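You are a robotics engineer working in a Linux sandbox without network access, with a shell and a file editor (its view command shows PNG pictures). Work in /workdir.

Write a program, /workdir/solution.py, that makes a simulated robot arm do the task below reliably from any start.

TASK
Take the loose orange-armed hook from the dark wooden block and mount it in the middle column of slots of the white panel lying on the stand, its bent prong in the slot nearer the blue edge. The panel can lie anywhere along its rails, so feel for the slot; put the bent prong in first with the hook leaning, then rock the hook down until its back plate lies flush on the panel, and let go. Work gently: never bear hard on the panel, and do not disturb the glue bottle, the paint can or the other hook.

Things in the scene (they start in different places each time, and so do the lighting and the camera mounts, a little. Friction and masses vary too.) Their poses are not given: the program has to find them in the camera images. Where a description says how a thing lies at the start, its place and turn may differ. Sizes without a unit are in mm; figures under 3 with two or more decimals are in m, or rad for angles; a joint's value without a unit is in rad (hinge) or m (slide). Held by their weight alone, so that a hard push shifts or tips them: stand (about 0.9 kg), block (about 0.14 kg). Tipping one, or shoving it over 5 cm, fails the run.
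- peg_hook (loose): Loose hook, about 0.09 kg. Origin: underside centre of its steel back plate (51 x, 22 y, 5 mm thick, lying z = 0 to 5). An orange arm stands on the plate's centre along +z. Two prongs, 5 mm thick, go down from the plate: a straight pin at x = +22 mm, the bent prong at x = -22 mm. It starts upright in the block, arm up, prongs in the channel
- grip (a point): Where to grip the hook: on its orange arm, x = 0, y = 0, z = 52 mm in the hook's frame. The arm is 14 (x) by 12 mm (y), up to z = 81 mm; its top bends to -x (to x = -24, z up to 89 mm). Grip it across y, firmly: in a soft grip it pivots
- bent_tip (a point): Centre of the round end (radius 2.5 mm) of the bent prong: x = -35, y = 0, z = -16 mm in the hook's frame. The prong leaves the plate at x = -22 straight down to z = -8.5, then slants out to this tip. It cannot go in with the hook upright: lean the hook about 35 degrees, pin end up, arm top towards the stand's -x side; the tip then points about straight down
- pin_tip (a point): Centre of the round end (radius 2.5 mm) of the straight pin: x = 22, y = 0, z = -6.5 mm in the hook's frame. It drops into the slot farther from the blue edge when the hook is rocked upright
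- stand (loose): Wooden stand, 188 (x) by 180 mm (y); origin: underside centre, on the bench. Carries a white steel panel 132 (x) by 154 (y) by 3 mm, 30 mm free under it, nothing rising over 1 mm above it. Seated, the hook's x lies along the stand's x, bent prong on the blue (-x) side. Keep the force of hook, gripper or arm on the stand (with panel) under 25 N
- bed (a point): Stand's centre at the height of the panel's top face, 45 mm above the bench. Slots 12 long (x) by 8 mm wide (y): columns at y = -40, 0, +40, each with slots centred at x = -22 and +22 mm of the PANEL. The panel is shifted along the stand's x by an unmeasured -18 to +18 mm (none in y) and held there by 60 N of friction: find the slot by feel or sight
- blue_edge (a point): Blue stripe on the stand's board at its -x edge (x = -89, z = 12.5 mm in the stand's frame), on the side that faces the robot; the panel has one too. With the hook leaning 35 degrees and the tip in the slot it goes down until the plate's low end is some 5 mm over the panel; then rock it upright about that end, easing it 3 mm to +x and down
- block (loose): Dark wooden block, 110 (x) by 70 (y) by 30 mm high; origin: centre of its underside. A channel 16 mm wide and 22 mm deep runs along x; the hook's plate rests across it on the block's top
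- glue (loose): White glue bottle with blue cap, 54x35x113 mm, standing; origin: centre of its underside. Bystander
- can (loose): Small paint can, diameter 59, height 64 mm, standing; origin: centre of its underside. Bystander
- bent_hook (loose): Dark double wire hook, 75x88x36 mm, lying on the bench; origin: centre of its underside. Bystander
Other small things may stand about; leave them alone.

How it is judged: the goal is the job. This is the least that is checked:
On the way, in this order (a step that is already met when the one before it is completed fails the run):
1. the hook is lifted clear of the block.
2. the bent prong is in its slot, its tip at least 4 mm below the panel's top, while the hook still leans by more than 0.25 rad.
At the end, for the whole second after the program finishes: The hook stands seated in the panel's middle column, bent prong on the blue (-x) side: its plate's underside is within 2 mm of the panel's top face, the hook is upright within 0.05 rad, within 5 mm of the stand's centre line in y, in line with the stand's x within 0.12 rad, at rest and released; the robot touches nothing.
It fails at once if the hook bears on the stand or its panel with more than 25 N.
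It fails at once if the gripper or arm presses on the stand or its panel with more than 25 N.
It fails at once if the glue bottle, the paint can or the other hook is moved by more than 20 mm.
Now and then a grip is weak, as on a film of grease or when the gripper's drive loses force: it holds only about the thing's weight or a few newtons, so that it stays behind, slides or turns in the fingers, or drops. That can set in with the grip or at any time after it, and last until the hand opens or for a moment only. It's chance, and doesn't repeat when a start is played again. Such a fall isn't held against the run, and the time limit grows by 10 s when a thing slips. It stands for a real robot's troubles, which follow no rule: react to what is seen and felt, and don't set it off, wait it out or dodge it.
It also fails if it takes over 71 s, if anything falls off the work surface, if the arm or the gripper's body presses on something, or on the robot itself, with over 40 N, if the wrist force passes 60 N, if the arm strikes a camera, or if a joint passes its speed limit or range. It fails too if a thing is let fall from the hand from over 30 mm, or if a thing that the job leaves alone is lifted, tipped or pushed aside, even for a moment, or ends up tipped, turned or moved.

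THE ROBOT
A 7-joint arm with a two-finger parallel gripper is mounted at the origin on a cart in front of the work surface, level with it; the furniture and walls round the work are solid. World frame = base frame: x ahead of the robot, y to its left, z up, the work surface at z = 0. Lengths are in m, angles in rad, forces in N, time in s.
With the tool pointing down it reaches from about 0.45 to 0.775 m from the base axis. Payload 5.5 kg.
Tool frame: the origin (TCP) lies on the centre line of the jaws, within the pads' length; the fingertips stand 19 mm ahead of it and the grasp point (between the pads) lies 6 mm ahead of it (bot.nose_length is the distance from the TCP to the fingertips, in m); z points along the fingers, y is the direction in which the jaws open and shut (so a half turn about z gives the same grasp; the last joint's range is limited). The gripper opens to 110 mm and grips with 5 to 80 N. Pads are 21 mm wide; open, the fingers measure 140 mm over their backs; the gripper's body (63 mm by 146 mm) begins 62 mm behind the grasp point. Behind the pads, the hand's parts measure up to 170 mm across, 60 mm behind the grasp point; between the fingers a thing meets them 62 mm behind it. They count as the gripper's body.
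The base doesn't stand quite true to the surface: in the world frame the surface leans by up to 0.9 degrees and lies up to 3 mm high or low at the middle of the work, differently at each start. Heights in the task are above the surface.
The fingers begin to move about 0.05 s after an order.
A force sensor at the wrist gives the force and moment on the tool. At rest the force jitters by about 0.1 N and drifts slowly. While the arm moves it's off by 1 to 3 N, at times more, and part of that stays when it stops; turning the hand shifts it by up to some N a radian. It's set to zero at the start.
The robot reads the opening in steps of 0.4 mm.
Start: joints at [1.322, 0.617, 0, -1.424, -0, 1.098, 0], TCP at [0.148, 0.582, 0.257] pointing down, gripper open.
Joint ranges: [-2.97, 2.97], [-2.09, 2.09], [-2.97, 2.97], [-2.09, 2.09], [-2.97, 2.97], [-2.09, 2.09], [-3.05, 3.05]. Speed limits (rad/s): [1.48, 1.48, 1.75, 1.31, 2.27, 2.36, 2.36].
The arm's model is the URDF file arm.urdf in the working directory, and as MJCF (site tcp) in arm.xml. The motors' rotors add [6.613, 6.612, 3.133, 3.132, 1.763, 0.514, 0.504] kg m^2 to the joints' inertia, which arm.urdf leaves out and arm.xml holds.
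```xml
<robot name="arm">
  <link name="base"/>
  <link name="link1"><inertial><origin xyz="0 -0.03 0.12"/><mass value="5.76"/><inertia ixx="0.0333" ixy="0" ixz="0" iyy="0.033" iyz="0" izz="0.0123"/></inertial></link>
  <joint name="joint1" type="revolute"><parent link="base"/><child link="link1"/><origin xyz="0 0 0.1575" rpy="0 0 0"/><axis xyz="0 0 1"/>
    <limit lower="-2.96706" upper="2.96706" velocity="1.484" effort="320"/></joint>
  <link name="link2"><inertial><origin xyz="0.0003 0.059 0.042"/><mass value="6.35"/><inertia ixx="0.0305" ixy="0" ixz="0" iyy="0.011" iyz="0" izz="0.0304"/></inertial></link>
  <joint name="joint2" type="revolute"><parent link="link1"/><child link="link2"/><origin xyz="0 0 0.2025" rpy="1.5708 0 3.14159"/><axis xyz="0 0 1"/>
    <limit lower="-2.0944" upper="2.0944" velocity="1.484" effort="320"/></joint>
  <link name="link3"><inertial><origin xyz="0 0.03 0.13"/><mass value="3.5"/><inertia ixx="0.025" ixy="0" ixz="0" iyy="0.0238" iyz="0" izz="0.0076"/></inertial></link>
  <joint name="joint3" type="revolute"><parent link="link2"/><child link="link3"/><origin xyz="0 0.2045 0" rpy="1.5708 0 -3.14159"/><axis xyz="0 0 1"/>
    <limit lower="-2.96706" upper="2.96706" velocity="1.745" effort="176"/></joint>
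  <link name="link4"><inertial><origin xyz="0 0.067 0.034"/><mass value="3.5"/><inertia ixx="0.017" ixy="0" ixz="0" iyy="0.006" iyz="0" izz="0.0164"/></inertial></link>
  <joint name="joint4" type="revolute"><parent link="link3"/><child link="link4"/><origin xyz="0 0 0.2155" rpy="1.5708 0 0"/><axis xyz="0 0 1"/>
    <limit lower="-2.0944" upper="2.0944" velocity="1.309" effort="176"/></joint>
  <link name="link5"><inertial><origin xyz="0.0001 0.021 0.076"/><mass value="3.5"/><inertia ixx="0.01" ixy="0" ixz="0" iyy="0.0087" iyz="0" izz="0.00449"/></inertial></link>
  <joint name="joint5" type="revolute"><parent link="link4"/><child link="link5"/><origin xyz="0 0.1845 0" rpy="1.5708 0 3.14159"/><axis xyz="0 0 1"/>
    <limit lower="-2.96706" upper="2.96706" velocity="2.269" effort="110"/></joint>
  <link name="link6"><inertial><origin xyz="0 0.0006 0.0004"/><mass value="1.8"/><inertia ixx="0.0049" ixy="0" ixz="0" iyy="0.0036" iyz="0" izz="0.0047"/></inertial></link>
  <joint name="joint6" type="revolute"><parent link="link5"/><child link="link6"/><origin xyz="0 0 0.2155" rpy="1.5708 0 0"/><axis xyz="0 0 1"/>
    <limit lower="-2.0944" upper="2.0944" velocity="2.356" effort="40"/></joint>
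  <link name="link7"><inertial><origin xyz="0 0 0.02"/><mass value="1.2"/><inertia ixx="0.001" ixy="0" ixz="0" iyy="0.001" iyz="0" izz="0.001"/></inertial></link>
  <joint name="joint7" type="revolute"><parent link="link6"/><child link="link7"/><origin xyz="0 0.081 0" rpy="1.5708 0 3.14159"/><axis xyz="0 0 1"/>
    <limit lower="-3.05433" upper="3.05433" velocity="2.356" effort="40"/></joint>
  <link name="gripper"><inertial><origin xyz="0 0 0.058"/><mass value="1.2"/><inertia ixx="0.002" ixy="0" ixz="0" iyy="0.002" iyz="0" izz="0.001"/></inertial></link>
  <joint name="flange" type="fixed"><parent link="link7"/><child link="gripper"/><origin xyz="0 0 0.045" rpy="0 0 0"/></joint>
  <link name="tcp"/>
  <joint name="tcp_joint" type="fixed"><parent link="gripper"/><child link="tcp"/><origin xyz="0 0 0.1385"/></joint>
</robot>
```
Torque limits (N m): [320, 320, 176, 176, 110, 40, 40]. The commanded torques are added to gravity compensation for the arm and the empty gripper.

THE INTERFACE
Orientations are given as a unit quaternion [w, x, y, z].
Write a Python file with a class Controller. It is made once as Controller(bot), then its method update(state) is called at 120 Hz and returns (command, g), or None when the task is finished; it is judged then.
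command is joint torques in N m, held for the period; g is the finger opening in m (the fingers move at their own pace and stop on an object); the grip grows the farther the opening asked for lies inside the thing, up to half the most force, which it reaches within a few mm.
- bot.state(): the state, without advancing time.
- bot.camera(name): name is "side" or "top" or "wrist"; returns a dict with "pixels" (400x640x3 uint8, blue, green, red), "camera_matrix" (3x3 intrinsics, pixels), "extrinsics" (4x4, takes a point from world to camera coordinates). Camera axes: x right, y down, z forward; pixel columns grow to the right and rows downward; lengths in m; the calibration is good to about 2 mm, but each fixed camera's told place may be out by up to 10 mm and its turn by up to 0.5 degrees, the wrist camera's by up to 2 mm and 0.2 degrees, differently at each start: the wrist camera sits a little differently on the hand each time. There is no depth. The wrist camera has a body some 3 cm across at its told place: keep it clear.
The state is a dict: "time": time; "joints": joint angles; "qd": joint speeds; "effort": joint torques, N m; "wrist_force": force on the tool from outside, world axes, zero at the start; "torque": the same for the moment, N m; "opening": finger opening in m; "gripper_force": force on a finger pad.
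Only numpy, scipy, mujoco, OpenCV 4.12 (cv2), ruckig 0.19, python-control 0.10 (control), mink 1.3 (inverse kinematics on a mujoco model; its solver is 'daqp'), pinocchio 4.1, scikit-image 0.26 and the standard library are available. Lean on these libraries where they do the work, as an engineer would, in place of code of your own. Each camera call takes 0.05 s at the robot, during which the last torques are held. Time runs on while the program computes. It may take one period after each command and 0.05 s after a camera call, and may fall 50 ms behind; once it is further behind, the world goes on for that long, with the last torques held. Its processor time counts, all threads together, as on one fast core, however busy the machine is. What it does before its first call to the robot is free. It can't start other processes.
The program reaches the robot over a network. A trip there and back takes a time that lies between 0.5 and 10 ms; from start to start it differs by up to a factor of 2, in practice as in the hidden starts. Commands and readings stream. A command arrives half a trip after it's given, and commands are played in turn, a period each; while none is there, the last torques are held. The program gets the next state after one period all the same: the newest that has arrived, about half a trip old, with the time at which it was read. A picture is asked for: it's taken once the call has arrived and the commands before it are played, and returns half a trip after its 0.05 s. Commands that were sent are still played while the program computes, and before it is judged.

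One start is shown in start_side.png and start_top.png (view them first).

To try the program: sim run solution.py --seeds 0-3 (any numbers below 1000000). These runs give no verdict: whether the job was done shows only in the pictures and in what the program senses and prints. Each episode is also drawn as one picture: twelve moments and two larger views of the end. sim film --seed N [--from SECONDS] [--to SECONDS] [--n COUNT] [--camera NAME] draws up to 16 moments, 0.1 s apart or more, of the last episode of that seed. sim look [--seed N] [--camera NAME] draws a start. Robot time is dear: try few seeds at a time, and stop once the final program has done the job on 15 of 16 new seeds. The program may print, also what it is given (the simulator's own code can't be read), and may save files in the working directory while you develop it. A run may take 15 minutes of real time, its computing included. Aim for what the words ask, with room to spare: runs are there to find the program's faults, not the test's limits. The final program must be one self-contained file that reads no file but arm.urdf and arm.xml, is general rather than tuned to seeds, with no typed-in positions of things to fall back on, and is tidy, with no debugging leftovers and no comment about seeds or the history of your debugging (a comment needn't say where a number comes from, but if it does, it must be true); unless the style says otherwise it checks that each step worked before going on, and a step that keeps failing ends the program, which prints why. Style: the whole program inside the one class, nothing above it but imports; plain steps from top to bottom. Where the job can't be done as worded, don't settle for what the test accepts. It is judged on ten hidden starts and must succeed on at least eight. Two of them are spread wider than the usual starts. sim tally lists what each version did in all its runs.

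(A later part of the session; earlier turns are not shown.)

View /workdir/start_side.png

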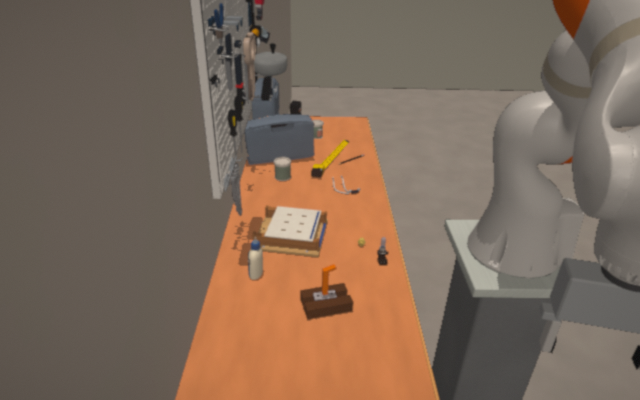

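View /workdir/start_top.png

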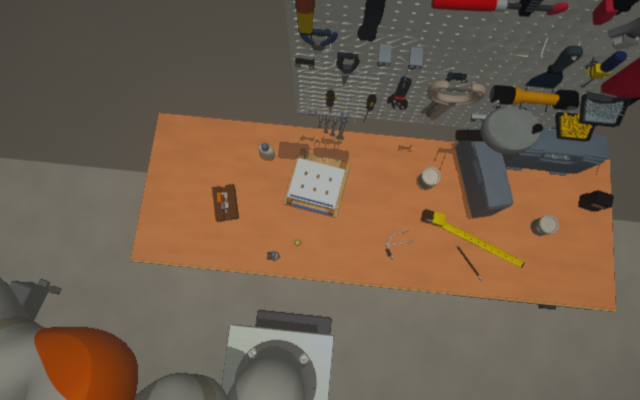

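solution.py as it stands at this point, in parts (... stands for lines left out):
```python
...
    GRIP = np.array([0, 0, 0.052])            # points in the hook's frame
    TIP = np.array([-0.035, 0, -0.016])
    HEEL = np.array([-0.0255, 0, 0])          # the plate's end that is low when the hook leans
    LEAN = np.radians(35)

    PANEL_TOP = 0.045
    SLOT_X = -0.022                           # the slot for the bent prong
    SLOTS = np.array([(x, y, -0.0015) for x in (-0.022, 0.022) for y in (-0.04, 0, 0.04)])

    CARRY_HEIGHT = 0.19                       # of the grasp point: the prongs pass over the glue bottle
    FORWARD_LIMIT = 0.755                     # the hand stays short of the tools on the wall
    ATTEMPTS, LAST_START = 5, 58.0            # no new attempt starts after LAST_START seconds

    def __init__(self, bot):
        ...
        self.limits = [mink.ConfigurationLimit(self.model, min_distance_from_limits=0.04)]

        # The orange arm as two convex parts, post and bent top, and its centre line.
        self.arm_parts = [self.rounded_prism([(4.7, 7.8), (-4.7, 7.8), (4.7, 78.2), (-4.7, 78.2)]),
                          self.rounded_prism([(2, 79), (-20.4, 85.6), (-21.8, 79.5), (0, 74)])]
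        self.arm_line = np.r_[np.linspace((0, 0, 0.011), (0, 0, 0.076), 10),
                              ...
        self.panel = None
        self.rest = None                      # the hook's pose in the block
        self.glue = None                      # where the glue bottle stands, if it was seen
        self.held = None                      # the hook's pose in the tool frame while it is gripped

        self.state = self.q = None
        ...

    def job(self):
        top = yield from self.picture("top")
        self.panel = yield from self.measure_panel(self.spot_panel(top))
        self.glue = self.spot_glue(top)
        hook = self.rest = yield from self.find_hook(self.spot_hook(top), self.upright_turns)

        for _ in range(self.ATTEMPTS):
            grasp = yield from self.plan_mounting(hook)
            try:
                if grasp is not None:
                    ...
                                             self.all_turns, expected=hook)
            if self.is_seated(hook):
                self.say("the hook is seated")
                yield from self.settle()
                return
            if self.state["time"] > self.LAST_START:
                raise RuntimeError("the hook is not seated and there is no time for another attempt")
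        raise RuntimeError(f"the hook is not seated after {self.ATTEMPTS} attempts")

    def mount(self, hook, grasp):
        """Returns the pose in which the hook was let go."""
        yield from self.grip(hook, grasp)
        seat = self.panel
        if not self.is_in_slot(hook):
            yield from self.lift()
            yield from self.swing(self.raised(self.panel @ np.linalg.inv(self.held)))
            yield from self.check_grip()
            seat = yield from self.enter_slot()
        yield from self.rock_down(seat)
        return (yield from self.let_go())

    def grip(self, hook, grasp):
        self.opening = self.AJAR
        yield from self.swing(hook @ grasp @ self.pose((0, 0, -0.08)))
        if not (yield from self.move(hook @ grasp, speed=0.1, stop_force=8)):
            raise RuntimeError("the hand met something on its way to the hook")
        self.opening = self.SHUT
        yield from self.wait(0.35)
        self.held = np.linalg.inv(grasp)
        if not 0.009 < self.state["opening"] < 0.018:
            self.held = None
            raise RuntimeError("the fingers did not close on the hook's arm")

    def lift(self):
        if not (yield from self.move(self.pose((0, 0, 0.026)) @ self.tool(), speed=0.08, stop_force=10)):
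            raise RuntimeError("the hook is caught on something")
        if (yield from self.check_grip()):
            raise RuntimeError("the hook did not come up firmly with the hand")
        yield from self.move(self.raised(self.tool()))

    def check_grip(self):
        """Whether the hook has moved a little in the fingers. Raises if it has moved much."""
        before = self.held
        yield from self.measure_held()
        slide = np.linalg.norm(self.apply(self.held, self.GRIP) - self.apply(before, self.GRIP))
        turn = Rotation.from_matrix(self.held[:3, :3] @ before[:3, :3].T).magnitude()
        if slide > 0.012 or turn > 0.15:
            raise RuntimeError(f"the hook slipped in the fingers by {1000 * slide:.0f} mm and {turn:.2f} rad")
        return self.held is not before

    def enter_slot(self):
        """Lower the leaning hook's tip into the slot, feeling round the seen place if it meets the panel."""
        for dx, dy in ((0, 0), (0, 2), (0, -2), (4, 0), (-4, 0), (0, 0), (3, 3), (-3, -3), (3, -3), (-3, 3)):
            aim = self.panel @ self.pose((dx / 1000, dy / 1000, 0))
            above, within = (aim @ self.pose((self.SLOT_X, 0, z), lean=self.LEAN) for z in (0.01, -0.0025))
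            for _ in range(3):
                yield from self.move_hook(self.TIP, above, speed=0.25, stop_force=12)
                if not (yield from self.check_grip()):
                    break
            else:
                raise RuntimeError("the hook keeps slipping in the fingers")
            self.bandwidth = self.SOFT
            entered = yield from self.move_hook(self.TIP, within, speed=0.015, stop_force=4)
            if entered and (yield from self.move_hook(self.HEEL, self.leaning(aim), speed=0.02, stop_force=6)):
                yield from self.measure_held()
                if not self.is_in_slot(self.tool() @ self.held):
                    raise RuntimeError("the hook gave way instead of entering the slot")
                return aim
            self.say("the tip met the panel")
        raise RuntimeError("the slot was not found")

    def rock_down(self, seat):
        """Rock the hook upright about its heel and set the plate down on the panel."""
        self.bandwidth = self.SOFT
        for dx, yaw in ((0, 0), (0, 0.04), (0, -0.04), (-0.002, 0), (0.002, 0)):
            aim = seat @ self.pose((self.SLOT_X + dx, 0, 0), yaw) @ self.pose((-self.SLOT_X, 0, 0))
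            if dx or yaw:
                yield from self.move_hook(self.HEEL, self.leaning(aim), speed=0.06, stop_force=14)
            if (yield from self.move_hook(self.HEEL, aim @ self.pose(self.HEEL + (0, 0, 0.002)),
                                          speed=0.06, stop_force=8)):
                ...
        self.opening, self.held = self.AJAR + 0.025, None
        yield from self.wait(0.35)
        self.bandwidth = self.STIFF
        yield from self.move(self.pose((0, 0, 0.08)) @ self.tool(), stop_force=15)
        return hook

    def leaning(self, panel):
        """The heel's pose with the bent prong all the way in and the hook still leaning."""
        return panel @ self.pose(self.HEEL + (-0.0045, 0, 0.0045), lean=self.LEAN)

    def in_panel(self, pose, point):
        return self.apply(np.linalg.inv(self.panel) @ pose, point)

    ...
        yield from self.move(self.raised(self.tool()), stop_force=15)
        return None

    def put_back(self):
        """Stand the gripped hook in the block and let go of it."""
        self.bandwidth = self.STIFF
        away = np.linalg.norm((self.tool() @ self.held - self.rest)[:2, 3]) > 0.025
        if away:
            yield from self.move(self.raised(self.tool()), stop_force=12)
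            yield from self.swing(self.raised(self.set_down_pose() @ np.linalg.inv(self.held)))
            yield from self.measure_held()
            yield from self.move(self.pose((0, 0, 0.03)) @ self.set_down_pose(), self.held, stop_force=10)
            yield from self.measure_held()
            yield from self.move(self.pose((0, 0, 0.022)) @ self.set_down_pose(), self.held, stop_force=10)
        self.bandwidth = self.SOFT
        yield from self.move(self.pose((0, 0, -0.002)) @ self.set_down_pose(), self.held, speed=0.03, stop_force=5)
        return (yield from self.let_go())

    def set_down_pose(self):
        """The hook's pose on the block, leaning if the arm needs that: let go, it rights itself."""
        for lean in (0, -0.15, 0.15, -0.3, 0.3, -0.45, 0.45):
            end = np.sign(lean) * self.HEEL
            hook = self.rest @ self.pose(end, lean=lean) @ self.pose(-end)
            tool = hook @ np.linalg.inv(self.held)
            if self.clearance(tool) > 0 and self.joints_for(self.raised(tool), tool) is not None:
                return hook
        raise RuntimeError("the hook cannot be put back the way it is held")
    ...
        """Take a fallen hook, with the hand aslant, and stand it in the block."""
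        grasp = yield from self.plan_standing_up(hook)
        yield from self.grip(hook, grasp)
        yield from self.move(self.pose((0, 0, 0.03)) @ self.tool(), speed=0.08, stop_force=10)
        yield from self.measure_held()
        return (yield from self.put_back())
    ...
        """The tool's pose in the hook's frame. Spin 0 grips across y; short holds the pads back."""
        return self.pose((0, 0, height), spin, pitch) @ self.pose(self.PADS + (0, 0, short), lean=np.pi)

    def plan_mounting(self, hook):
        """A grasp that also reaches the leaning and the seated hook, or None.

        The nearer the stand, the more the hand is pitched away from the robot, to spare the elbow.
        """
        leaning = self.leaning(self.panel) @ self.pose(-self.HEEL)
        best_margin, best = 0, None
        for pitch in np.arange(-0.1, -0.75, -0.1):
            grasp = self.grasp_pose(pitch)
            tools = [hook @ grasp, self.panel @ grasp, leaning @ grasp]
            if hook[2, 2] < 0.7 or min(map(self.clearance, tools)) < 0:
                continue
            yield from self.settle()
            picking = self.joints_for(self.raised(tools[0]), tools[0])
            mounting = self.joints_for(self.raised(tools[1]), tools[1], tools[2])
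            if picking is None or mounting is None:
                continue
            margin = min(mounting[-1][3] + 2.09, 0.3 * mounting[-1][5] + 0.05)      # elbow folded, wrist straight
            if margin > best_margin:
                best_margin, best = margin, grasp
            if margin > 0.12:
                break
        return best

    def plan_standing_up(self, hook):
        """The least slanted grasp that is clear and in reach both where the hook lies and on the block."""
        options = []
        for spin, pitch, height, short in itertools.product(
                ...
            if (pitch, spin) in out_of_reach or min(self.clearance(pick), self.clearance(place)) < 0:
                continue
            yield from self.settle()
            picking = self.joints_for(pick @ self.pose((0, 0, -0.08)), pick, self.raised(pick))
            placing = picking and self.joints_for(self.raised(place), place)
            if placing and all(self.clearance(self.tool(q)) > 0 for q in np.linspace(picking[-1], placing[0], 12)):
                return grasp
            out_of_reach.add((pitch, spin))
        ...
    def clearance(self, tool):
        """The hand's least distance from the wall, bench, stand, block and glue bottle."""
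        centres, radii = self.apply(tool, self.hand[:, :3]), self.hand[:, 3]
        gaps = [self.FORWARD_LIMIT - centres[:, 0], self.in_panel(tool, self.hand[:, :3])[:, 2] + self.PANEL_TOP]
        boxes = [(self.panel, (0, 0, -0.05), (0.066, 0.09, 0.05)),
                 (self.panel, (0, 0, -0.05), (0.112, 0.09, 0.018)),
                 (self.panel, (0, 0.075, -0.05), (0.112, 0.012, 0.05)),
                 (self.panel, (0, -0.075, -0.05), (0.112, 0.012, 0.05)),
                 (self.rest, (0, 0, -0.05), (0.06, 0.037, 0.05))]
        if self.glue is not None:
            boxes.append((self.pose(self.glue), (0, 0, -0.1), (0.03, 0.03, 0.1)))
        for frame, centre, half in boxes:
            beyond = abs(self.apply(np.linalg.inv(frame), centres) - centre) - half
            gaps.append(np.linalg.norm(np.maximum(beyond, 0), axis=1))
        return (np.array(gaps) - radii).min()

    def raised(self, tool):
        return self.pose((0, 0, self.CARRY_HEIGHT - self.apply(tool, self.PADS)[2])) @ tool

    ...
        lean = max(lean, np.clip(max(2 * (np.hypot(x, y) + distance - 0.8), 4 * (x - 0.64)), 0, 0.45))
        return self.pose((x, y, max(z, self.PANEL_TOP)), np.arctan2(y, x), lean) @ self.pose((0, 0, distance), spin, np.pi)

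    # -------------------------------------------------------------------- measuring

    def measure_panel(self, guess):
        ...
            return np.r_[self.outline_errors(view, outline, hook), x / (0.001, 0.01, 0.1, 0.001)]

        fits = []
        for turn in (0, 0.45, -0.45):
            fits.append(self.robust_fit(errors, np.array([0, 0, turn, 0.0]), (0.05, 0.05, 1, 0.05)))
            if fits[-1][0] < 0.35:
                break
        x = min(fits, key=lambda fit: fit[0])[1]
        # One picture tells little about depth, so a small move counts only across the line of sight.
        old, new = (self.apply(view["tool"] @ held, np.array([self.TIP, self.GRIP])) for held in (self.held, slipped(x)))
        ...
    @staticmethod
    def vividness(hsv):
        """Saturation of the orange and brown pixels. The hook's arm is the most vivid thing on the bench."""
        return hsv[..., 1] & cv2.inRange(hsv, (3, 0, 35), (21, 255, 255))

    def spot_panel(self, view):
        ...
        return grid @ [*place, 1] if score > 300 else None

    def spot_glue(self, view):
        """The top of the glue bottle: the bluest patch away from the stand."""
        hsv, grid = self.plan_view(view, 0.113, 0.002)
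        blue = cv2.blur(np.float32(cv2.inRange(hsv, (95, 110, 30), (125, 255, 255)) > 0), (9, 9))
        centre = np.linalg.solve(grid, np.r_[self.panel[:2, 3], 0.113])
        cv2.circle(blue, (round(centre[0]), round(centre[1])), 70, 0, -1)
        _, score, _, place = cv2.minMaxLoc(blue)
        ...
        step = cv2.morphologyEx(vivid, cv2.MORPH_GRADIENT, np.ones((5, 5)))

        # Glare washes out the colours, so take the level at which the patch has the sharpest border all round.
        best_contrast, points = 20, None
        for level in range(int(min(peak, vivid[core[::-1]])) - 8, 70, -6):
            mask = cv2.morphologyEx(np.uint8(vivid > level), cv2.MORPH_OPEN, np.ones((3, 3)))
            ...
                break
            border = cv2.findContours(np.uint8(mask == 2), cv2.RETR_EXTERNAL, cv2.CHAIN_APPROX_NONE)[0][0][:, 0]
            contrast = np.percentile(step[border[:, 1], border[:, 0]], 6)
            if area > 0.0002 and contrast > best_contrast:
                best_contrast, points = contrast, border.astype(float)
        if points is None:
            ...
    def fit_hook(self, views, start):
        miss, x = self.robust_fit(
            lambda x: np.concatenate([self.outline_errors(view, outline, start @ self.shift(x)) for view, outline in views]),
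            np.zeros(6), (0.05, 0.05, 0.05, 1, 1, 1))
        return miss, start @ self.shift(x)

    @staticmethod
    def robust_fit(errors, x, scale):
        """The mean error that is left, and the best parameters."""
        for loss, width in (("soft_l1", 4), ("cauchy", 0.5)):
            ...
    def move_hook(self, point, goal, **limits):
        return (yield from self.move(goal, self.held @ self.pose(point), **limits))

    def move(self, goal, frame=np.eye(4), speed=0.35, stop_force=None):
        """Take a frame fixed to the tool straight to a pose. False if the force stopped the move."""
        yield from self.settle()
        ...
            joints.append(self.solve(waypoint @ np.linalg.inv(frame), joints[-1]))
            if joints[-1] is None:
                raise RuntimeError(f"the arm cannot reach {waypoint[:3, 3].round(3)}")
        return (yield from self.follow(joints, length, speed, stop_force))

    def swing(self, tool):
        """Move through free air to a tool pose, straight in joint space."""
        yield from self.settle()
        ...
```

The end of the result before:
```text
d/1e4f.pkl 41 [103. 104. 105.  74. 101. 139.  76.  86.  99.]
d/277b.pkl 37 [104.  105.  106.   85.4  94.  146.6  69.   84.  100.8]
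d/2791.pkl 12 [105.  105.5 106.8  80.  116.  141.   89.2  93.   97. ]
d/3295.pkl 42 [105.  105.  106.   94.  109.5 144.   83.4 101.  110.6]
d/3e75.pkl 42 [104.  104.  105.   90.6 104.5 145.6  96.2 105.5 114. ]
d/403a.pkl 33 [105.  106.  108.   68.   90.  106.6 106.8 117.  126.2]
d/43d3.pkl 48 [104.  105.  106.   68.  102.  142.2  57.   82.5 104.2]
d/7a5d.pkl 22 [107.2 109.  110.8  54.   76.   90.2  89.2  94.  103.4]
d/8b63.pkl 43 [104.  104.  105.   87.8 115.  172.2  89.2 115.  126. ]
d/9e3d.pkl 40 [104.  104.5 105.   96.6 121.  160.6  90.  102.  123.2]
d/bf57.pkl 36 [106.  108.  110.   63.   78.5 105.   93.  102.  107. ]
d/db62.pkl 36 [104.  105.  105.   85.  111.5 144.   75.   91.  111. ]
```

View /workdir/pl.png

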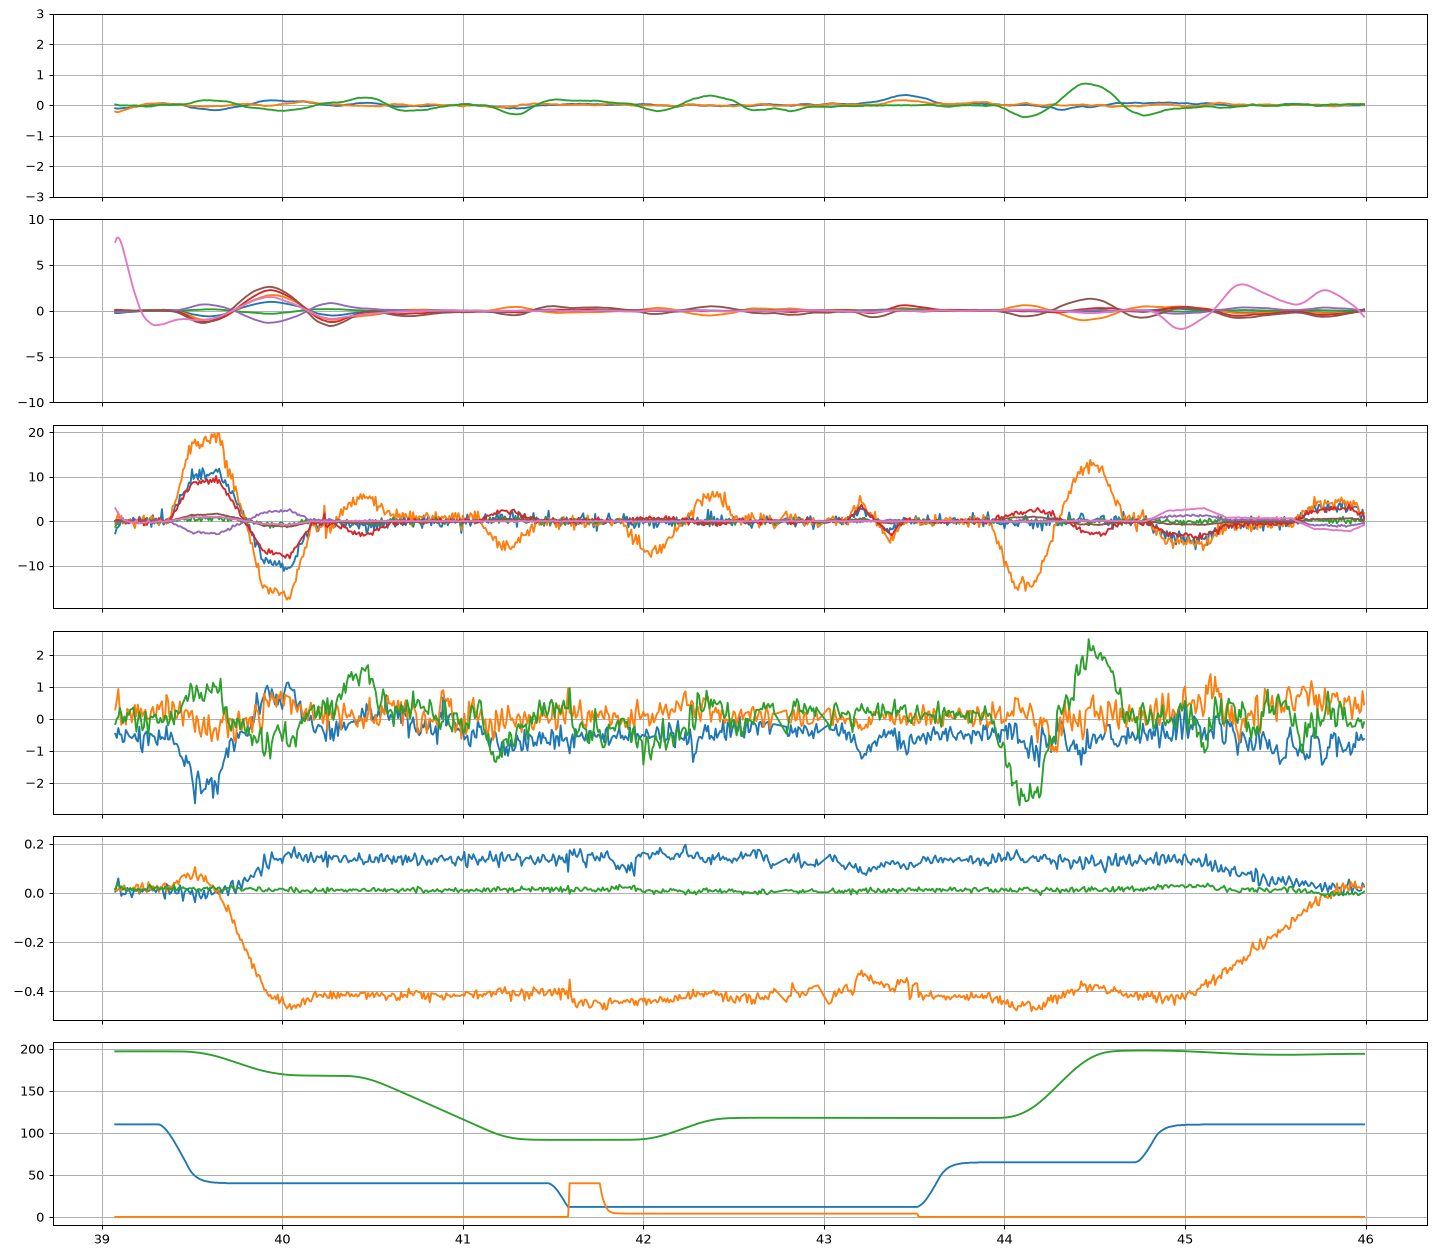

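```bash
cd /workdir; python - <<'E'
s=open('solution.py').read()
def rep(a,b):
    global s
    assert s.count(a)==1,(s.count(a),a); s=s.replace(a,b)
def sec(a,b,new):
    global s
    i=s.index(a); j=s.index(b,i); s=s[:i]+new+s[j:]
rep("(4.7, 7.8), (-4.7, 7.8)","(4.7, 8.7), (-4.7, 8.7)")
rep("    LEAN = np.radians(35)\n","    LEANS = np.radians([35, 30, 25])          # less than 35 degrees only where the arm cannot do it\n")
rep("    PADS = np","    FIRM = 20.0                               # least pad force of a sound grip, N\n    PADS = np")
rep("    FORWARD_LIMIT = 0.755                     # the hand stays short of the tools on the wall\n",
"    WALL_X, TOOLS_X, TOOLS_Y = 0.79, 0.75, 0.06   # keep-out: the wall, and the tools on it right of TOOLS_Y\n")
rep("        self.held = None                      # the","        self.lean = None                      # how far the hook leans as it enters the slot\n        self.held = None                      # the")
sec("            grasp = yield from self.plan_mounting","            try:","            grasp, self.lean = yield from self.plan_mounting(hook)\n")
sec("    def mount(","    def rock_down",'''    def mount(self, hook, grasp):
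        """Returns the pose in which the hook was let go."""
        yield from self.grip(hook, grasp)
        seat = self.panel
        if not self.is_in_slot(hook):
            yield from self.lift()
            yield from self.carry()
            seat = yield from self.enter_slot()
        yield from self.rock_down(seat)
        return (yield from self.let_go())

    def grip(self, hook, grasp):
        tool = hook @ grasp
        self.opening = self.AJAR
        yield from self.swing(self.above(tool, 0.075))
        for height, speed in ((0.008, 0.15), (0, 0.02)):
            if not (yield from self.move(self.above(tool, height), speed=speed, stop_force=6)):
                raise RuntimeError("the hand met something on its way to the hook")
        self.opening = self.SHUT
        yield from self.wait(0.3)
        if not 0.009 < self.state["opening"] < 0.018:
            raise RuntimeError("the fingers did not close on the hook's arm")
        self.held = np.linalg.inv(grasp)

    def lift(self):
        if not (yield from self.move(self.above(self.tool(), 0.026), speed=0.08, stop_force=10, mind_grip=True)):
            raise RuntimeError("the hook is caught on something")
        yield from self.check_grip(0.005, 0.1)
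        yield from self.move(self.raised(self.tool()), mind_grip=True)

    def carry(self):
        """Bring the hook over the slot and lean it."""
        yield from self.swing(self.raised(self.panel @ np.linalg.inv(self.held)), mind_grip=True)
        yield from self.check_grip(0.012, 0.15)
        if not (yield from self.move_hook(self.TIP, self.panel @ self.pose((self.SLOT_X, 0, 0.03), lean=self.lean),
                                          speed=0.25, stop_force=10, mind_grip=True)):
            raise RuntimeError("the hook met something above the panel")
        yield from self.check_grip(0.012, 0.15)

    def check_grip(self, most_slide, most_turn):
        """Look at the hook in the fingers: a small slip is allowed for, a larger one needs a new grip."""
        before = self.held
        yield from self.measure_held()
        slide = np.linalg.norm(self.apply(self.held - before, self.GRIP))
        turn = Rotation.from_matrix(self.held[:3, :3] @ before[:3, :3].T).magnitude()
        if slide > most_slide or turn > most_turn:
            raise RuntimeError(f"the hook slipped in the fingers by {1000 * slide:.0f} mm and {turn:.2f} rad")

    def enter_slot(self):
        """Feel for the slot with the tip, first where it was seen. Returns the panel's pose as felt."""
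        for dx, dy in ((0, 0), (0, 2), (0, -2), (4, 0), (-4, 0), (0, 0), (3, 3), (-3, -3), (3, -3), (-3, 3)):
            seat = self.panel @ self.pose((dx / 1000, dy / 1000, 0))
            over, within = (seat @ self.pose((self.SLOT_X, 0, z), lean=self.lean) for z in (0.007, -0.0025))
            yield from self.move_hook(self.TIP, over, speed=0.04, stop_force=8, mind_grip=True)
            self.bandwidth = self.SOFT
            entered = ((yield from self.move_hook(self.TIP, within, speed=0.012, stop_force=4)) and
                       (yield from self.move_hook(self.HEEL, self.leaning(seat, self.lean), speed=0.02, stop_force=6)))
            if entered:
                yield from self.measure_held()
                if not self.is_in_slot(self.tool() @ self.held):
                    raise RuntimeError("the hook gave way instead of entering the slot")
                return seat
            self.say("the tip met the panel")
            yield from self.move_hook(self.TIP, over, speed=0.04, stop_force=14)
            yield from self.check_grip(0.012, 0.15)
        raise RuntimeError("the slot was not found")

''')
rep("self.leaning(aim), speed=0.06","self.leaning(aim, self.lean), speed=0.06")
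rep("self.move(self.pose((0, 0, 0.08)) @ self.tool(), stop_force=15)","self.move(self.above(self.tool(), 0.08), stop_force=15)")
sec("    def leaning(","    def in_panel",'''    def leaning(self, panel, lean):
        """The heel's pose with the bent prong all the way in, in the middle of its slot."""
        return panel @ self.pose(self.HEEL + (-0.0074 * lean, 0, 0.0045), lean=lean)

''')
sec("    def put_back(","    def set_down_pose",'''    def put_back(self):
        """Stand the gripped hook in the block and let go of it."""
        self.bandwidth = self.STIFF
        offset = (self.tool() @ self.held - self.rest)[:3, 3]
        if np.linalg.norm(offset[:2]) > 0.03:
            yield from self.move(self.raised(self.tool()), speed=0.15, stop_force=12)
            yield from self.swing(self.raised(self.set_down_pose() @ np.linalg.inv(self.held)))
            yield from self.measure_held()
            offset = (self.tool() @ self.held - self.rest)[:3, 3]
        if offset[2] > 0.035:
            yield from self.move(self.above(self.set_down_pose(), 0.025), self.held, speed=0.2, stop_force=8)
            yield from self.measure_held()
        self.bandwidth = self.SOFT
        for height, speed in ((min(offset[2], 0.005), 0.04), (-0.002, 0.012)):
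            if not (yield from self.move(self.above(self.set_down_pose(), height), self.held, speed=speed, stop_force=5)):
                break
        return (yield from self.let_go())

''')
rep("if self.clearance(tool) > 0 and self.joints_for(self.raised(tool), tool) is not None:","if self.clearance(tool) > -0.005 and self.joints_for(self.raised(tool), tool):")
rep("self.move(self.pose((0, 0, 0.03)) @ self.tool(), speed=0.08, stop_force=10)","self.move(self.above(self.tool(), 0.02), speed=0.08, stop_force=10)")
sec("    def plan_mounting","    def plan_standing_up",'''    def plan_mounting(self, hook):
        """A grasp and a lean with which the arm can do the whole job, or (None, None).

        The nearer the stand, the more the hand is pitched away from the robot, to spare the elbow.
        """
        for lean in self.LEANS if hook[2, 2] > 0.7 else ():
            best_margin, best = 0, None
            for pitch in np.arange(-0.1, -0.75, -0.05):
                grasp = self.grasp_pose(pitch)
                pick, seated = hook @ grasp, self.panel @ grasp
                leaning = self.leaning(self.panel, lean) @ self.pose(-self.HEEL) @ grasp
                if min(map(self.clearance, (pick, seated, self.raised(pick), self.raised(seated)))) < 0:
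                    continue
                yield from self.settle()
                mounting = self.joints_for(self.raised(seated), seated, leaning, self.above(leaning, 0.045))
                if mounting and self.joints_for(self.raised(pick), pick):
                    margin = min(min(q[3] + 2.04, 0.3 * q[5] + 0.03) for q in mounting)   # elbow folded, wrist straight
                    if margin > best_margin:
                        best_margin, best = margin, grasp
                    if margin > 0.08:
                        break
            if best is not None:
                return best, lean
        return None, None

''')
rep("picking = self.joints_for(pick @ self.pose((0, 0, -0.08)), pick, self.raised(pick))","picking = self.joints_for(self.above(pick, 0.075), pick, self.raised(pick))")
rep("if placing and all(self.clearance(self.tool(q)) > 0 for q in np.linspace(picking[-1], placing[0], 12)):","if placing and self.free_path(picking[-1], placing[0]):")
rep("gaps = [self.FORWARD_LIMIT - centres[:, 0], self.in_panel(tool, self.hand[:, :3])[:, 2] + self.PANEL_TOP]",
"""gaps = [self.WALL_X - centres[:, 0],
                np.hypot(np.maximum(self.TOOLS_X - centres[:, 0], 0), np.maximum(centres[:, 1] - self.TOOLS_Y, 0)),
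                self.in_panel(tool, self.hand[:, :3])[:, 2] + self.PANEL_TOP]""")
rep(""",
                 (self.rest, (0, 0, -0.05), (0.06, 0.037, 0.05))]
""","""]
        if self.rest is not None:
            boxes.append((self.rest, (0, 0, -0.05), (0.06, 0.037, 0.05)))
""")
sec("    def raised(","    # -------------------------------------------------------------------- measuring",'''    def free_path(self, start, goal):
        """Joint waypoints between two poses, bowed back and up as far as needed to stay clear, or None."""
        middle = (start + goal) / 2
        needed = min(0.003, self.clearance(self.tool(start)), self.clearance(self.tool(goal))) - 0.003
        for bow in (0, 0.02, 0.04, 0.07, 0.11):
            via = self.solve(self.pose((-bow, 0, bow / 2)) @ self.tool(middle), middle) if bow else middle
            if via is not None:
                path = CubicSpline((0, 0.5, 1), (start, via, goal))(np.linspace(0.1, 0.9, 9))
                if abs(path).max() < 3.03 and all(self.clearance(self.tool(q)) > needed for q in path):
                    return [start, via, goal]
        return None

    def view_pose(self, target, spin, lean=0.0, distance=0.11):
        """The hand over a target, turned by spin, leaning as near to the wish as is clear and in reach."""
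        x, y, z = target
        for change in (0, -0.1, 0.1, -0.2, 0.2, -0.3, 0.3, -0.45, 0.45):
            tool = (self.pose((x, y, max(z, self.PANEL_TOP)), np.arctan2(y, x), lean + change)
                    @ self.pose((0, 0, distance), spin, np.pi))
            if self.clearance(tool) > 0.005 and self.joints_for(tool):
                return tool
        raise RuntimeError(f"the camera cannot be brought over {target.round(3)}")

    def above(self, pose, height):
        return self.pose((0, 0, height)) @ pose

    def raised(self, tool):
        return self.above(tool, self.CARRY_HEIGHT - self.apply(tool, self.PADS)[2])

''')
rep("""        self.panel = yield from self.measure_panel(self.spot_panel(top))
        self.glue = self.spot_glue(top)
""","""        self.panel = self.spot_panel(top)
        self.glue = self.spot_glue(top)
        self.panel = yield from self.measure_panel(self.panel)
""")
sec("        fits = []\n        for turn in (0, 0.45","        x = min(fits",'''        fits = []
        for turn, widths in ((0, [0.5]), (0, [4, 0.5]), (0.45, [4, 0.5]), (-0.45, [4, 0.5])):
            fits.append(self.robust_fit(errors, np.array([0, 0, turn, 0.0]), (0.05, 0.05, 1, 0.05), widths))
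            if fits[-1][0] < 0.3:
                break
''')
rep("np.zeros(6), (0.05, 0.05, 0.05, 1, 1, 1))","np.zeros(6), (0.05, 0.05, 0.05, 1, 1, 1), [4, 0.5])")
sec("    def robust_fit","            x = fit.x",'''    def robust_fit(errors, x, scale, widths):
        """The mean error that is left, and the best parameters. Errors beyond each width in turn count little."""
        for width in widths:
            fit = least_squares(errors, x, loss="soft_l1" if width > 1 else "cauchy", f_scale=width,
                                x_scale=scale, max_nfev=15, ftol=1e-3)
''')
rep("        return hsv[..., 1] & cv2.inRange(hsv, (3, 0, 35), (21, 255, 255))","""        coloured = cv2.multiply(hsv[..., 1], hsv[..., 2], scale=1 / 255) > 24
        return (hsv[..., 1] & cv2.inRange(hsv, (3, 0, 0), (21, 255, 255))) * coloured""")
rep("contrast > best_contrast:","contrast > 1.2 * best_contrast:")
rep("best_contrast, points = 20, None","best_contrast, points = 15, None")
sec('        """The top of the glue bottle','        centre = np.linalg.solve','''        """The top of the glue bottle: the small blue patch away from the stand."""
        hsv, grid = self.plan_view(view, 0.113, 0.002)
        blue = np.float32(cv2.inRange(hsv, (98, 60, 30), (118, 255, 255)) > 0)
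        blue = cv2.blur(blue, (9, 9)) - 3 * cv2.blur(blue, (35, 35))
''')
sec("    def move(self","        yield from self.settle()",'''    def move(self, goal, frame=np.eye(4), speed=0.35, stop_force=None, mind_grip=False):
        """Take a frame fixed to the tool straight to a pose. False if the force stopped the move."""
''')
rep("self.follow(joints, length, speed, stop_force))","self.follow(joints, length, speed, stop_force, mind_grip))")
sec("    def swing(","    def wait(",'''    def swing(self, tool, mind_grip=False):
        """Move through free air to a tool pose, in joint space."""
        yield from self.settle()
        goal = self.joints_for(tool)
        joints = goal and self.free_path(self.q, goal[0])
        if not joints:
            raise RuntimeError(f"the arm has no free way to {tool[:3, 3].round(3)}")
        length = max(np.linalg.norm((tool - self.tool())[:3, 3]), 1e-3)
        if not (yield from self.follow(joints, length, 0.5, 20, mind_grip)):
            raise RuntimeError("the hand ran into something")

    def follow(self, joints, length, speed, stop_force, mind_grip):
        """Run along joint waypoints. With mind_grip, a fading pad force brakes the arm and raises."""
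        path = CubicSpline(np.linspace(0, 1, len(joints)), joints)
        share = (abs(path(np.linspace(0, 1, 50), 1)) / self.JOINT_SPEEDS).max() + 1e-9
        timer, order, now = ruckig.Ruckig(1, self.DT), ruckig.InputParameter(1), ruckig.OutputParameter(1)
        order.current_position, order.target_position = [0], [1]
        order.max_velocity = [min(speed / length, 0.65 / share)]
        order.max_acceleration = [min(min(0.9, 5 * speed) / length, 2 / share)]
        order.max_jerk = [8 * order.max_acceleration[0]]
        yield from self.wait(0.05)
        force_at_rest, weak, running = self.force.copy(), False, True
        while running:
            if mind_grip and not weak and self.state["gripper_force"] < self.FIRM:
                weak, order.control_interface = True, ruckig.ControlInterface.Velocity
            running = timer.update(order, now) == ruckig.Result.Working
            now.pass_to_input(order)
            (u,), (rate,), (gain,) = now.new_position, now.new_velocity, now.new_acceleration
            self.q, self.qd = path(u), path(u, 1) * rate
            self.qdd = path(u, 2) * rate ** 2 + path(u, 1) * gain
            yield
            if stop_force and np.linalg.norm(self.force - force_at_rest) > stop_force:
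                self.q = self.state["joints"].copy()
                self.qd, self.qdd = np.zeros((2, 7))
                yield from self.wait(0.2)
                return False
        if weak:
            raise RuntimeError("the grip went weak")
        return True

''')
open('solution.py','w').write(s)
h=open('harness.txt').read()
h=h.replace("glue {s.glue}","glue {s.glue} lean {s.lean}").replace("            if r is None: pickle","            if r is None and s.tag: pickle")
open('harness.txt','w').write(h)
E
cat > off.py <<'E'
import pickle,numpy as np,cv2,solution,time,glob
from scipy.spatial.transform import Rotation as R
np.set_printoptions(precision=2,suppress=True,linewidth=170)
def num(T): return np.r_[T[:3,3]*1e3,np.degrees(R.from_matrix(T[:3,:3]).as_rotvec())]
def run(g):
    try:
        while 1: next(g)
    except StopIteration as e: return e.value
for t,pitch in zip('1e4f db62 3295 3e75 bf57 43d3 277b 7a5d 403a 9e3d'.split(),(-.1,-.1,-.3,-.2,-.1,-.2,-.2,-.3,-.3,-.3)):
    D=pickle.load(open(f'd/{t}.pkl','rb'));S=D['shots'];L=np.array(D['log']); c=solution.Controller(None); c.camera_fix=S[-1]['fix']
    c.panel=c.spot_panel(S[0]); print(t,c.spot_glue(S[0]),c.spot_hook(S[0]))
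    for ii in((4,5),(-2,-1)):
        V=[(S[i],c.arm_outline(S[i],c.apply(S[i]['tool'],np.array([0,0,.11])))) for i in ii]
        f=c.fit_hook(V,c.hook_guesses(V,c.upright_turns)[0]); print('  ',round(f[0],2),num(f[1]))
    rf=c.robust_fit; F=[]
    def spy(*a):
        r=rf(*a); F.append(r); return r
    c.robust_fit=spy
    for v in S:
        if not .009<L[np.searchsorted(L[:,0],v['t'])-1,35]<.014: continue
        h=c.held=np.linalg.inv(c.grasp_pose(pitch)); c.state={'opening':.012}; F.clear()
        def pic():
            return v; yield
        c.picture=pic; run(c.measure_held()); r=min(F,key=lambda f:f[0]); print('     held',len(F),round(r[0],2),r[1]*[1e3,1e3,57.3,1e3],'*'*(h is not c.held))
E
python off.py
cat > pl2.py <<'E'
import numpy as np,solution,time
def run(g):
    try:
        while 1: next(g)
    except StopIteration as e: return e.value
c=solution.Controller(None)
for P in[(.45,.22,.16),(.45,.16,-.3),(.5,.12,0),(.5,-.12,.3),(.55,-.26,-.2),(.6,-.1,.3),(.65,-.1,0),(.68,-.1,0),(.66,.33,-.3),(.66,.33,.3)]:
    o=[]
    for H in[(.42,-.25,.3),(.53,-.14,0),(.57,-.14,0),(.61,-.07,-.4),(.64,-.1,0),(.62,.28,-.3),(.55,.2,3.1)]:
        c.panel=c.pose((P[0],P[1],.045),P[2]); sg=-1 if P[1]*H[1]>0 else 1; c.rest=c.pose((H[0],H[1],.03),H[2])
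        g,l=run(c.plan_mounting(c.rest)); o.append('  --   ' if g is None else '%.2f/%d'%(g[0,2],round(np.degrees(l))))
    print(P,o,[round(c.view_pose(c.panel[:3,3],s,l)[2,2],2) for s,l in((.7,0),(0,.3),(-.7,0))])
E
python pl2.py
```

```text
1e4f [0.72 0.03 0.11] [0.56 0.12 0.08]
   0.37 [575.92 105.19  29.15   0.08   0.88  -2.28]
   0.2 [ 602.99 -155.72   44.11    0.14    0.68   15.63]
     held 1 0.24 [ 0.18  0.86 -0.25  0.06] 
     held 1 0.24 [ 0.11  0.68 -0.24  0.07] 
     held 1 0.25 [ 0.08  0.47 -0.16  0.09] 
     held 4 0.34 [1.24 3.16 0.06 0.05] 
     held 4 0.43 [1.01 2.5  0.1  0.05] 
     held 1 0.25 [ 0.16  0.62 -0.11  0.09] 
     held 1 0.25 [ 0.1   0.63 -0.23  0.08] 
db62 [0.72 0.04 0.11] [ 0.5  -0.07  0.08]
   0.44 [501.76 -72.17  29.04   0.48  -0.15 -15.25]
   0.27 [637.65 197.52  46.95   0.5    0.03 -13.58]
     held 1 0.23 [ 0.13 -0.08 -0.4   0.16] 
     held 1 0.24 [ 0.11  0.04 -0.44  0.15] 
     held 1 0.27 [ 0.15  0.52 -0.44  0.13] 
     held 1 0.29 [ 0.67  2.04 -0.79  0.15] 
     held 1 0.29 [ 0.64  1.73 -0.66  0.16] 
     held 1 0.28 [ 0.06  0.11 -0.48  0.14] 
     held 1 0.27 [ 0.2   0.51 -0.48  0.11] 
3295 [0.7  0.02 0.11] [0.49 0.06 0.08]
   0.17 [502.67  64.15  27.98   0.34  -0.66 -11.17]
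   0.18 [ 566.53 -102.03   43.      0.25   -0.83    2.56]
     held 1 0.21 [ 0.09  1.23 -1.   -0.02] 
     held 1 0.21 [ 0.08  0.68 -0.73 -0.01] 
     held 1 0.21 [ 0.05  1.13 -1.01  0.01] 
     held 1 0.23 [ 0.11  1.42 -1.08 -0.  ] 
     held 1 0.21 [ 0.08  2.3  -1.59 -0.01] 
     held 1 0.21 [ 0.07  0.73 -0.78  0.01] 
     held 1 0.21 [ 0.1   0.85 -0.79  0.01] 
3e75 [0.69 0.02 0.11] [ 0.6  -0.07  0.08]
   0.38 [611.21 -69.17  28.68   0.88   0.38 -24.71]
   0.23 [613.81 279.66  48.59   0.67   0.15   8.48]
     held 1 0.21 [ 0.27  2.02 -0.97  0.  ] 
     held 1 0.21 [ 0.29  2.17 -1.   -0.  ] 
     held 1 0.23 [ 0.41  2.23 -0.85 -0.01] 
     held 1 0.23 [ 0.94  3.13 -0.57 -0.03] 
     held 1 0.24 [ 0.83  2.85 -0.6  -0.02] 
     held 1 0.22 [ 0.35  2.14 -0.89 -0.01] 
     held 1 0.21 [ 0.4   2.09 -0.81 -0.01] 
bf57 None [ 0.48 -0.25  0.08]
   0.23 [ 490.91 -251.93   30.88    0.29    0.49   13.09]
   0.18 [638.09  99.37  46.31   0.32   0.66 -12.16]
     held 1 0.22 [-0.05  0.77 -0.66  0.05] 
     held 1 0.22 [-0.02  0.89 -0.71  0.01] 
     held 1 0.25 [ 0.31  1.09 -0.64  0.01] 
     held 1 0.23 [ 0.2   1.05 -0.76  0.  ] 
43d3 [0.67 0.04 0.11] [0.51 0.06 0.08]
   0.36 [527.48  62.47  26.11  -0.45   0.02 -13.91]
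   0.25 [ 617.93 -120.23   42.68   -0.64   -0.1    13.56]
     held 1 0.23 [ 0.37  2.05 -1.16  0.23] 
     held 1 0.24 [ 0.72  3.26 -1.2   0.28] 
     held 1 0.23 [ 1.75  5.16 -0.74  0.21] *
     held 1 0.21 [ 1.81  4.63 -0.38  0.22] *
277b [0.73 0.03 0.11] [0.51 0.29 0.08]
   0.25 [519.82 289.34  27.9   -0.51  -0.34 -14.02]
   0.22 [611.81 -94.23  46.86  -0.29  -0.4  -11.23]
     held 1 0.18 [-0.05  1.04 -1.36 -0.18] 
     held 1 0.18 [-0.01  1.56 -1.54 -0.17] 
     held 1 0.21 [ 0.49  2.87 -1.42 -0.18] 
     held 1 0.2 [ 0.63  2.6  -1.11 -0.19] 
7a5d [ 0.71 -0.03  0.11] [0.6  0.25 0.08]
   0.16 [597.9  247.53  31.27   0.1    0.53 -17.1 ]
   0.17 [595.42 248.45  31.24   0.1    0.5  -16.97]
     held 1 0.26 [0.71 0.67 0.22 0.11] 
     held 1 0.26 [0.69 0.67 0.2  0.11] 
     held 1 0.25 [ 0.54  0.86 -0.2   0.12] 
     held 1 0.25 [ 0.49  0.76 -0.14  0.12] 
     held 1 0.25 [ 0.58  0.71 -0.02  0.12] 
     held 1 0.25 [ 0.62  0.91 -0.11  0.12] 
     held 4 0.72 [ 0.19 -0.91  0.14  0.21] 
     held 4 0.73 [ 0.27 -0.64  0.12  0.2 ] 
     held 4 0.76 [ 0.12 -1.14  0.28  0.22] 
     held 4 0.58 [ 0.22 -0.71  0.17  0.2 ] 
403a [0.67 0.04 0.11] [ 0.51 -0.15  0.08]
   0.36 [ 518.32 -152.4    25.92    0.51    0.22   -3.62]
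   0.18 [534.92 151.16  45.13   0.63  -0.05 -15.21]
     held 1 0.27 [ 1.36  0.98  0.59 -0.07] 
     held 1 0.26 [ 1.38  1.    0.61 -0.04] 
     held 1 0.25 [ 1.11  1.82  0.21 -0.05] 
     held 4 0.37 [ 0.75  2.45 -0.59 -0.05] 
     held 4 0.32 [ 1.1   3.88 -0.77 -0.12] 
     held 1 0.29 [ 1.24  3.46 -0.36 -0.11] 
9e3d [0.71 0.03 0.11] [ 0.49 -0.24  0.08]
   0.26 [ 500.9  -228.67   34.02   -0.27    0.3    15.34]
   0.22 [582.35 208.87  45.79  -0.32   0.08   7.79]
     held 1 0.27 [1.48 0.82 1.43 0.16] 
     held 1 0.28 [1.47 0.98 1.34 0.16] 
     held 1 0.27 [0.36 2.52 1.88 0.18] *
     held 1 0.27 [0.33 2.88 1.66 0.18] *
     held 1 0.27 [1.46 0.92 1.35 0.15] 
     held 1 0.27 [1.45 0.91 1.33 0.16] 
     held 1 0.23 [-6.55 27.51  1.05  0.14] *
     held 1 0.22 [-6.45 27.53  1.14  0.15] *
     held 1 0.28 [1.35 1.05 1.2  0.15] 
     held 1 0.29 [1.15 1.63 0.65 0.12] 
     held 4 0.41 [2.21 4.2  0.87 0.05] 
     held 4 0.36 [2.01 3.86 0.75 0.06] 
(0.45, 0.22, 0.16) ['-0.56/35', '-0.52/35', '-0.34/25', '  --   ', '  --   ', '-0.34/25', '-0.56/35'] [np.float64(-1.0), np.float64(-0.98), np.float64(-1.0)]
(0.45, 0.16, -0.3) ['-0.64/35', '-0.52/35', '-0.34/25', '  --   ', '  --   ', '-0.34/25', '-0.64/35'] [np.float64(-1.0), np.float64(-1.0), np.float64(-1.0)]
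(0.5, 0.12, 0) ['-0.52/35', '-0.52/35', '-0.34/30', '-0.25/25', '  --   ', '-0.34/30', '-0.52/35'] [np.float64(-1.0), np.float64(-0.98), np.float64(-1.0)]
(0.5, -0.12, 0.3) ['-0.52/35', '-0.52/35', '-0.34/30', '-0.25/25', '  --   ', '-0.34/30', '-0.52/35'] [np.float64(-1.0), np.float64(-0.98), np.float64(-1.0)]
(0.55, -0.26, -0.2) ['-0.20/35', '-0.20/35', '-0.20/35', '-0.20/35', '-0.10/35', '-0.20/35', '-0.20/35'] [np.float64(-1.0), np.float64(-0.96), np.float64(-1.0)]
(0.6, -0.1, 0.3) ['-0.15/35', '-0.15/35', '-0.15/35', '-0.15/35', '-0.10/35', '-0.15/35', '-0.15/35'] [np.float64(-1.0), np.float64(-0.96), np.float64(-1.0)]
(0.65, -0.1, 0) ['  --   ', '  --   ', '  --   ', '  --   ', '  --   ', '  --   ', '  --   '] [np.float64(-1.0), np.float64(-0.96), np.float64(-1.0)]
(0.68, -0.1, 0) ['  --   ', '  --   ', '  --   ', '  --   ', '  --   ', '  --   ', '  --   '] [np.float64(-1.0), np.float64(-0.96), np.float64(-1.0)]
(0.66, 0.33, -0.3) ['-0.10/35', '-0.10/35', '-0.10/35', '-0.10/35', '-0.10/35', '-0.10/35', '-0.10/35'] [np.float64(-1.0), np.float64(-0.96), np.float64(-1.0)]
(0.66, 0.33, 0.3) ['-0.10/35', '-0.10/35', '-0.10/35', '-0.10/35', '-0.10/35', '-0.10/35', '-0.10/35'] [np.float64(-1.0), np.float64(-0.96), np.float64(-1.0)]
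```

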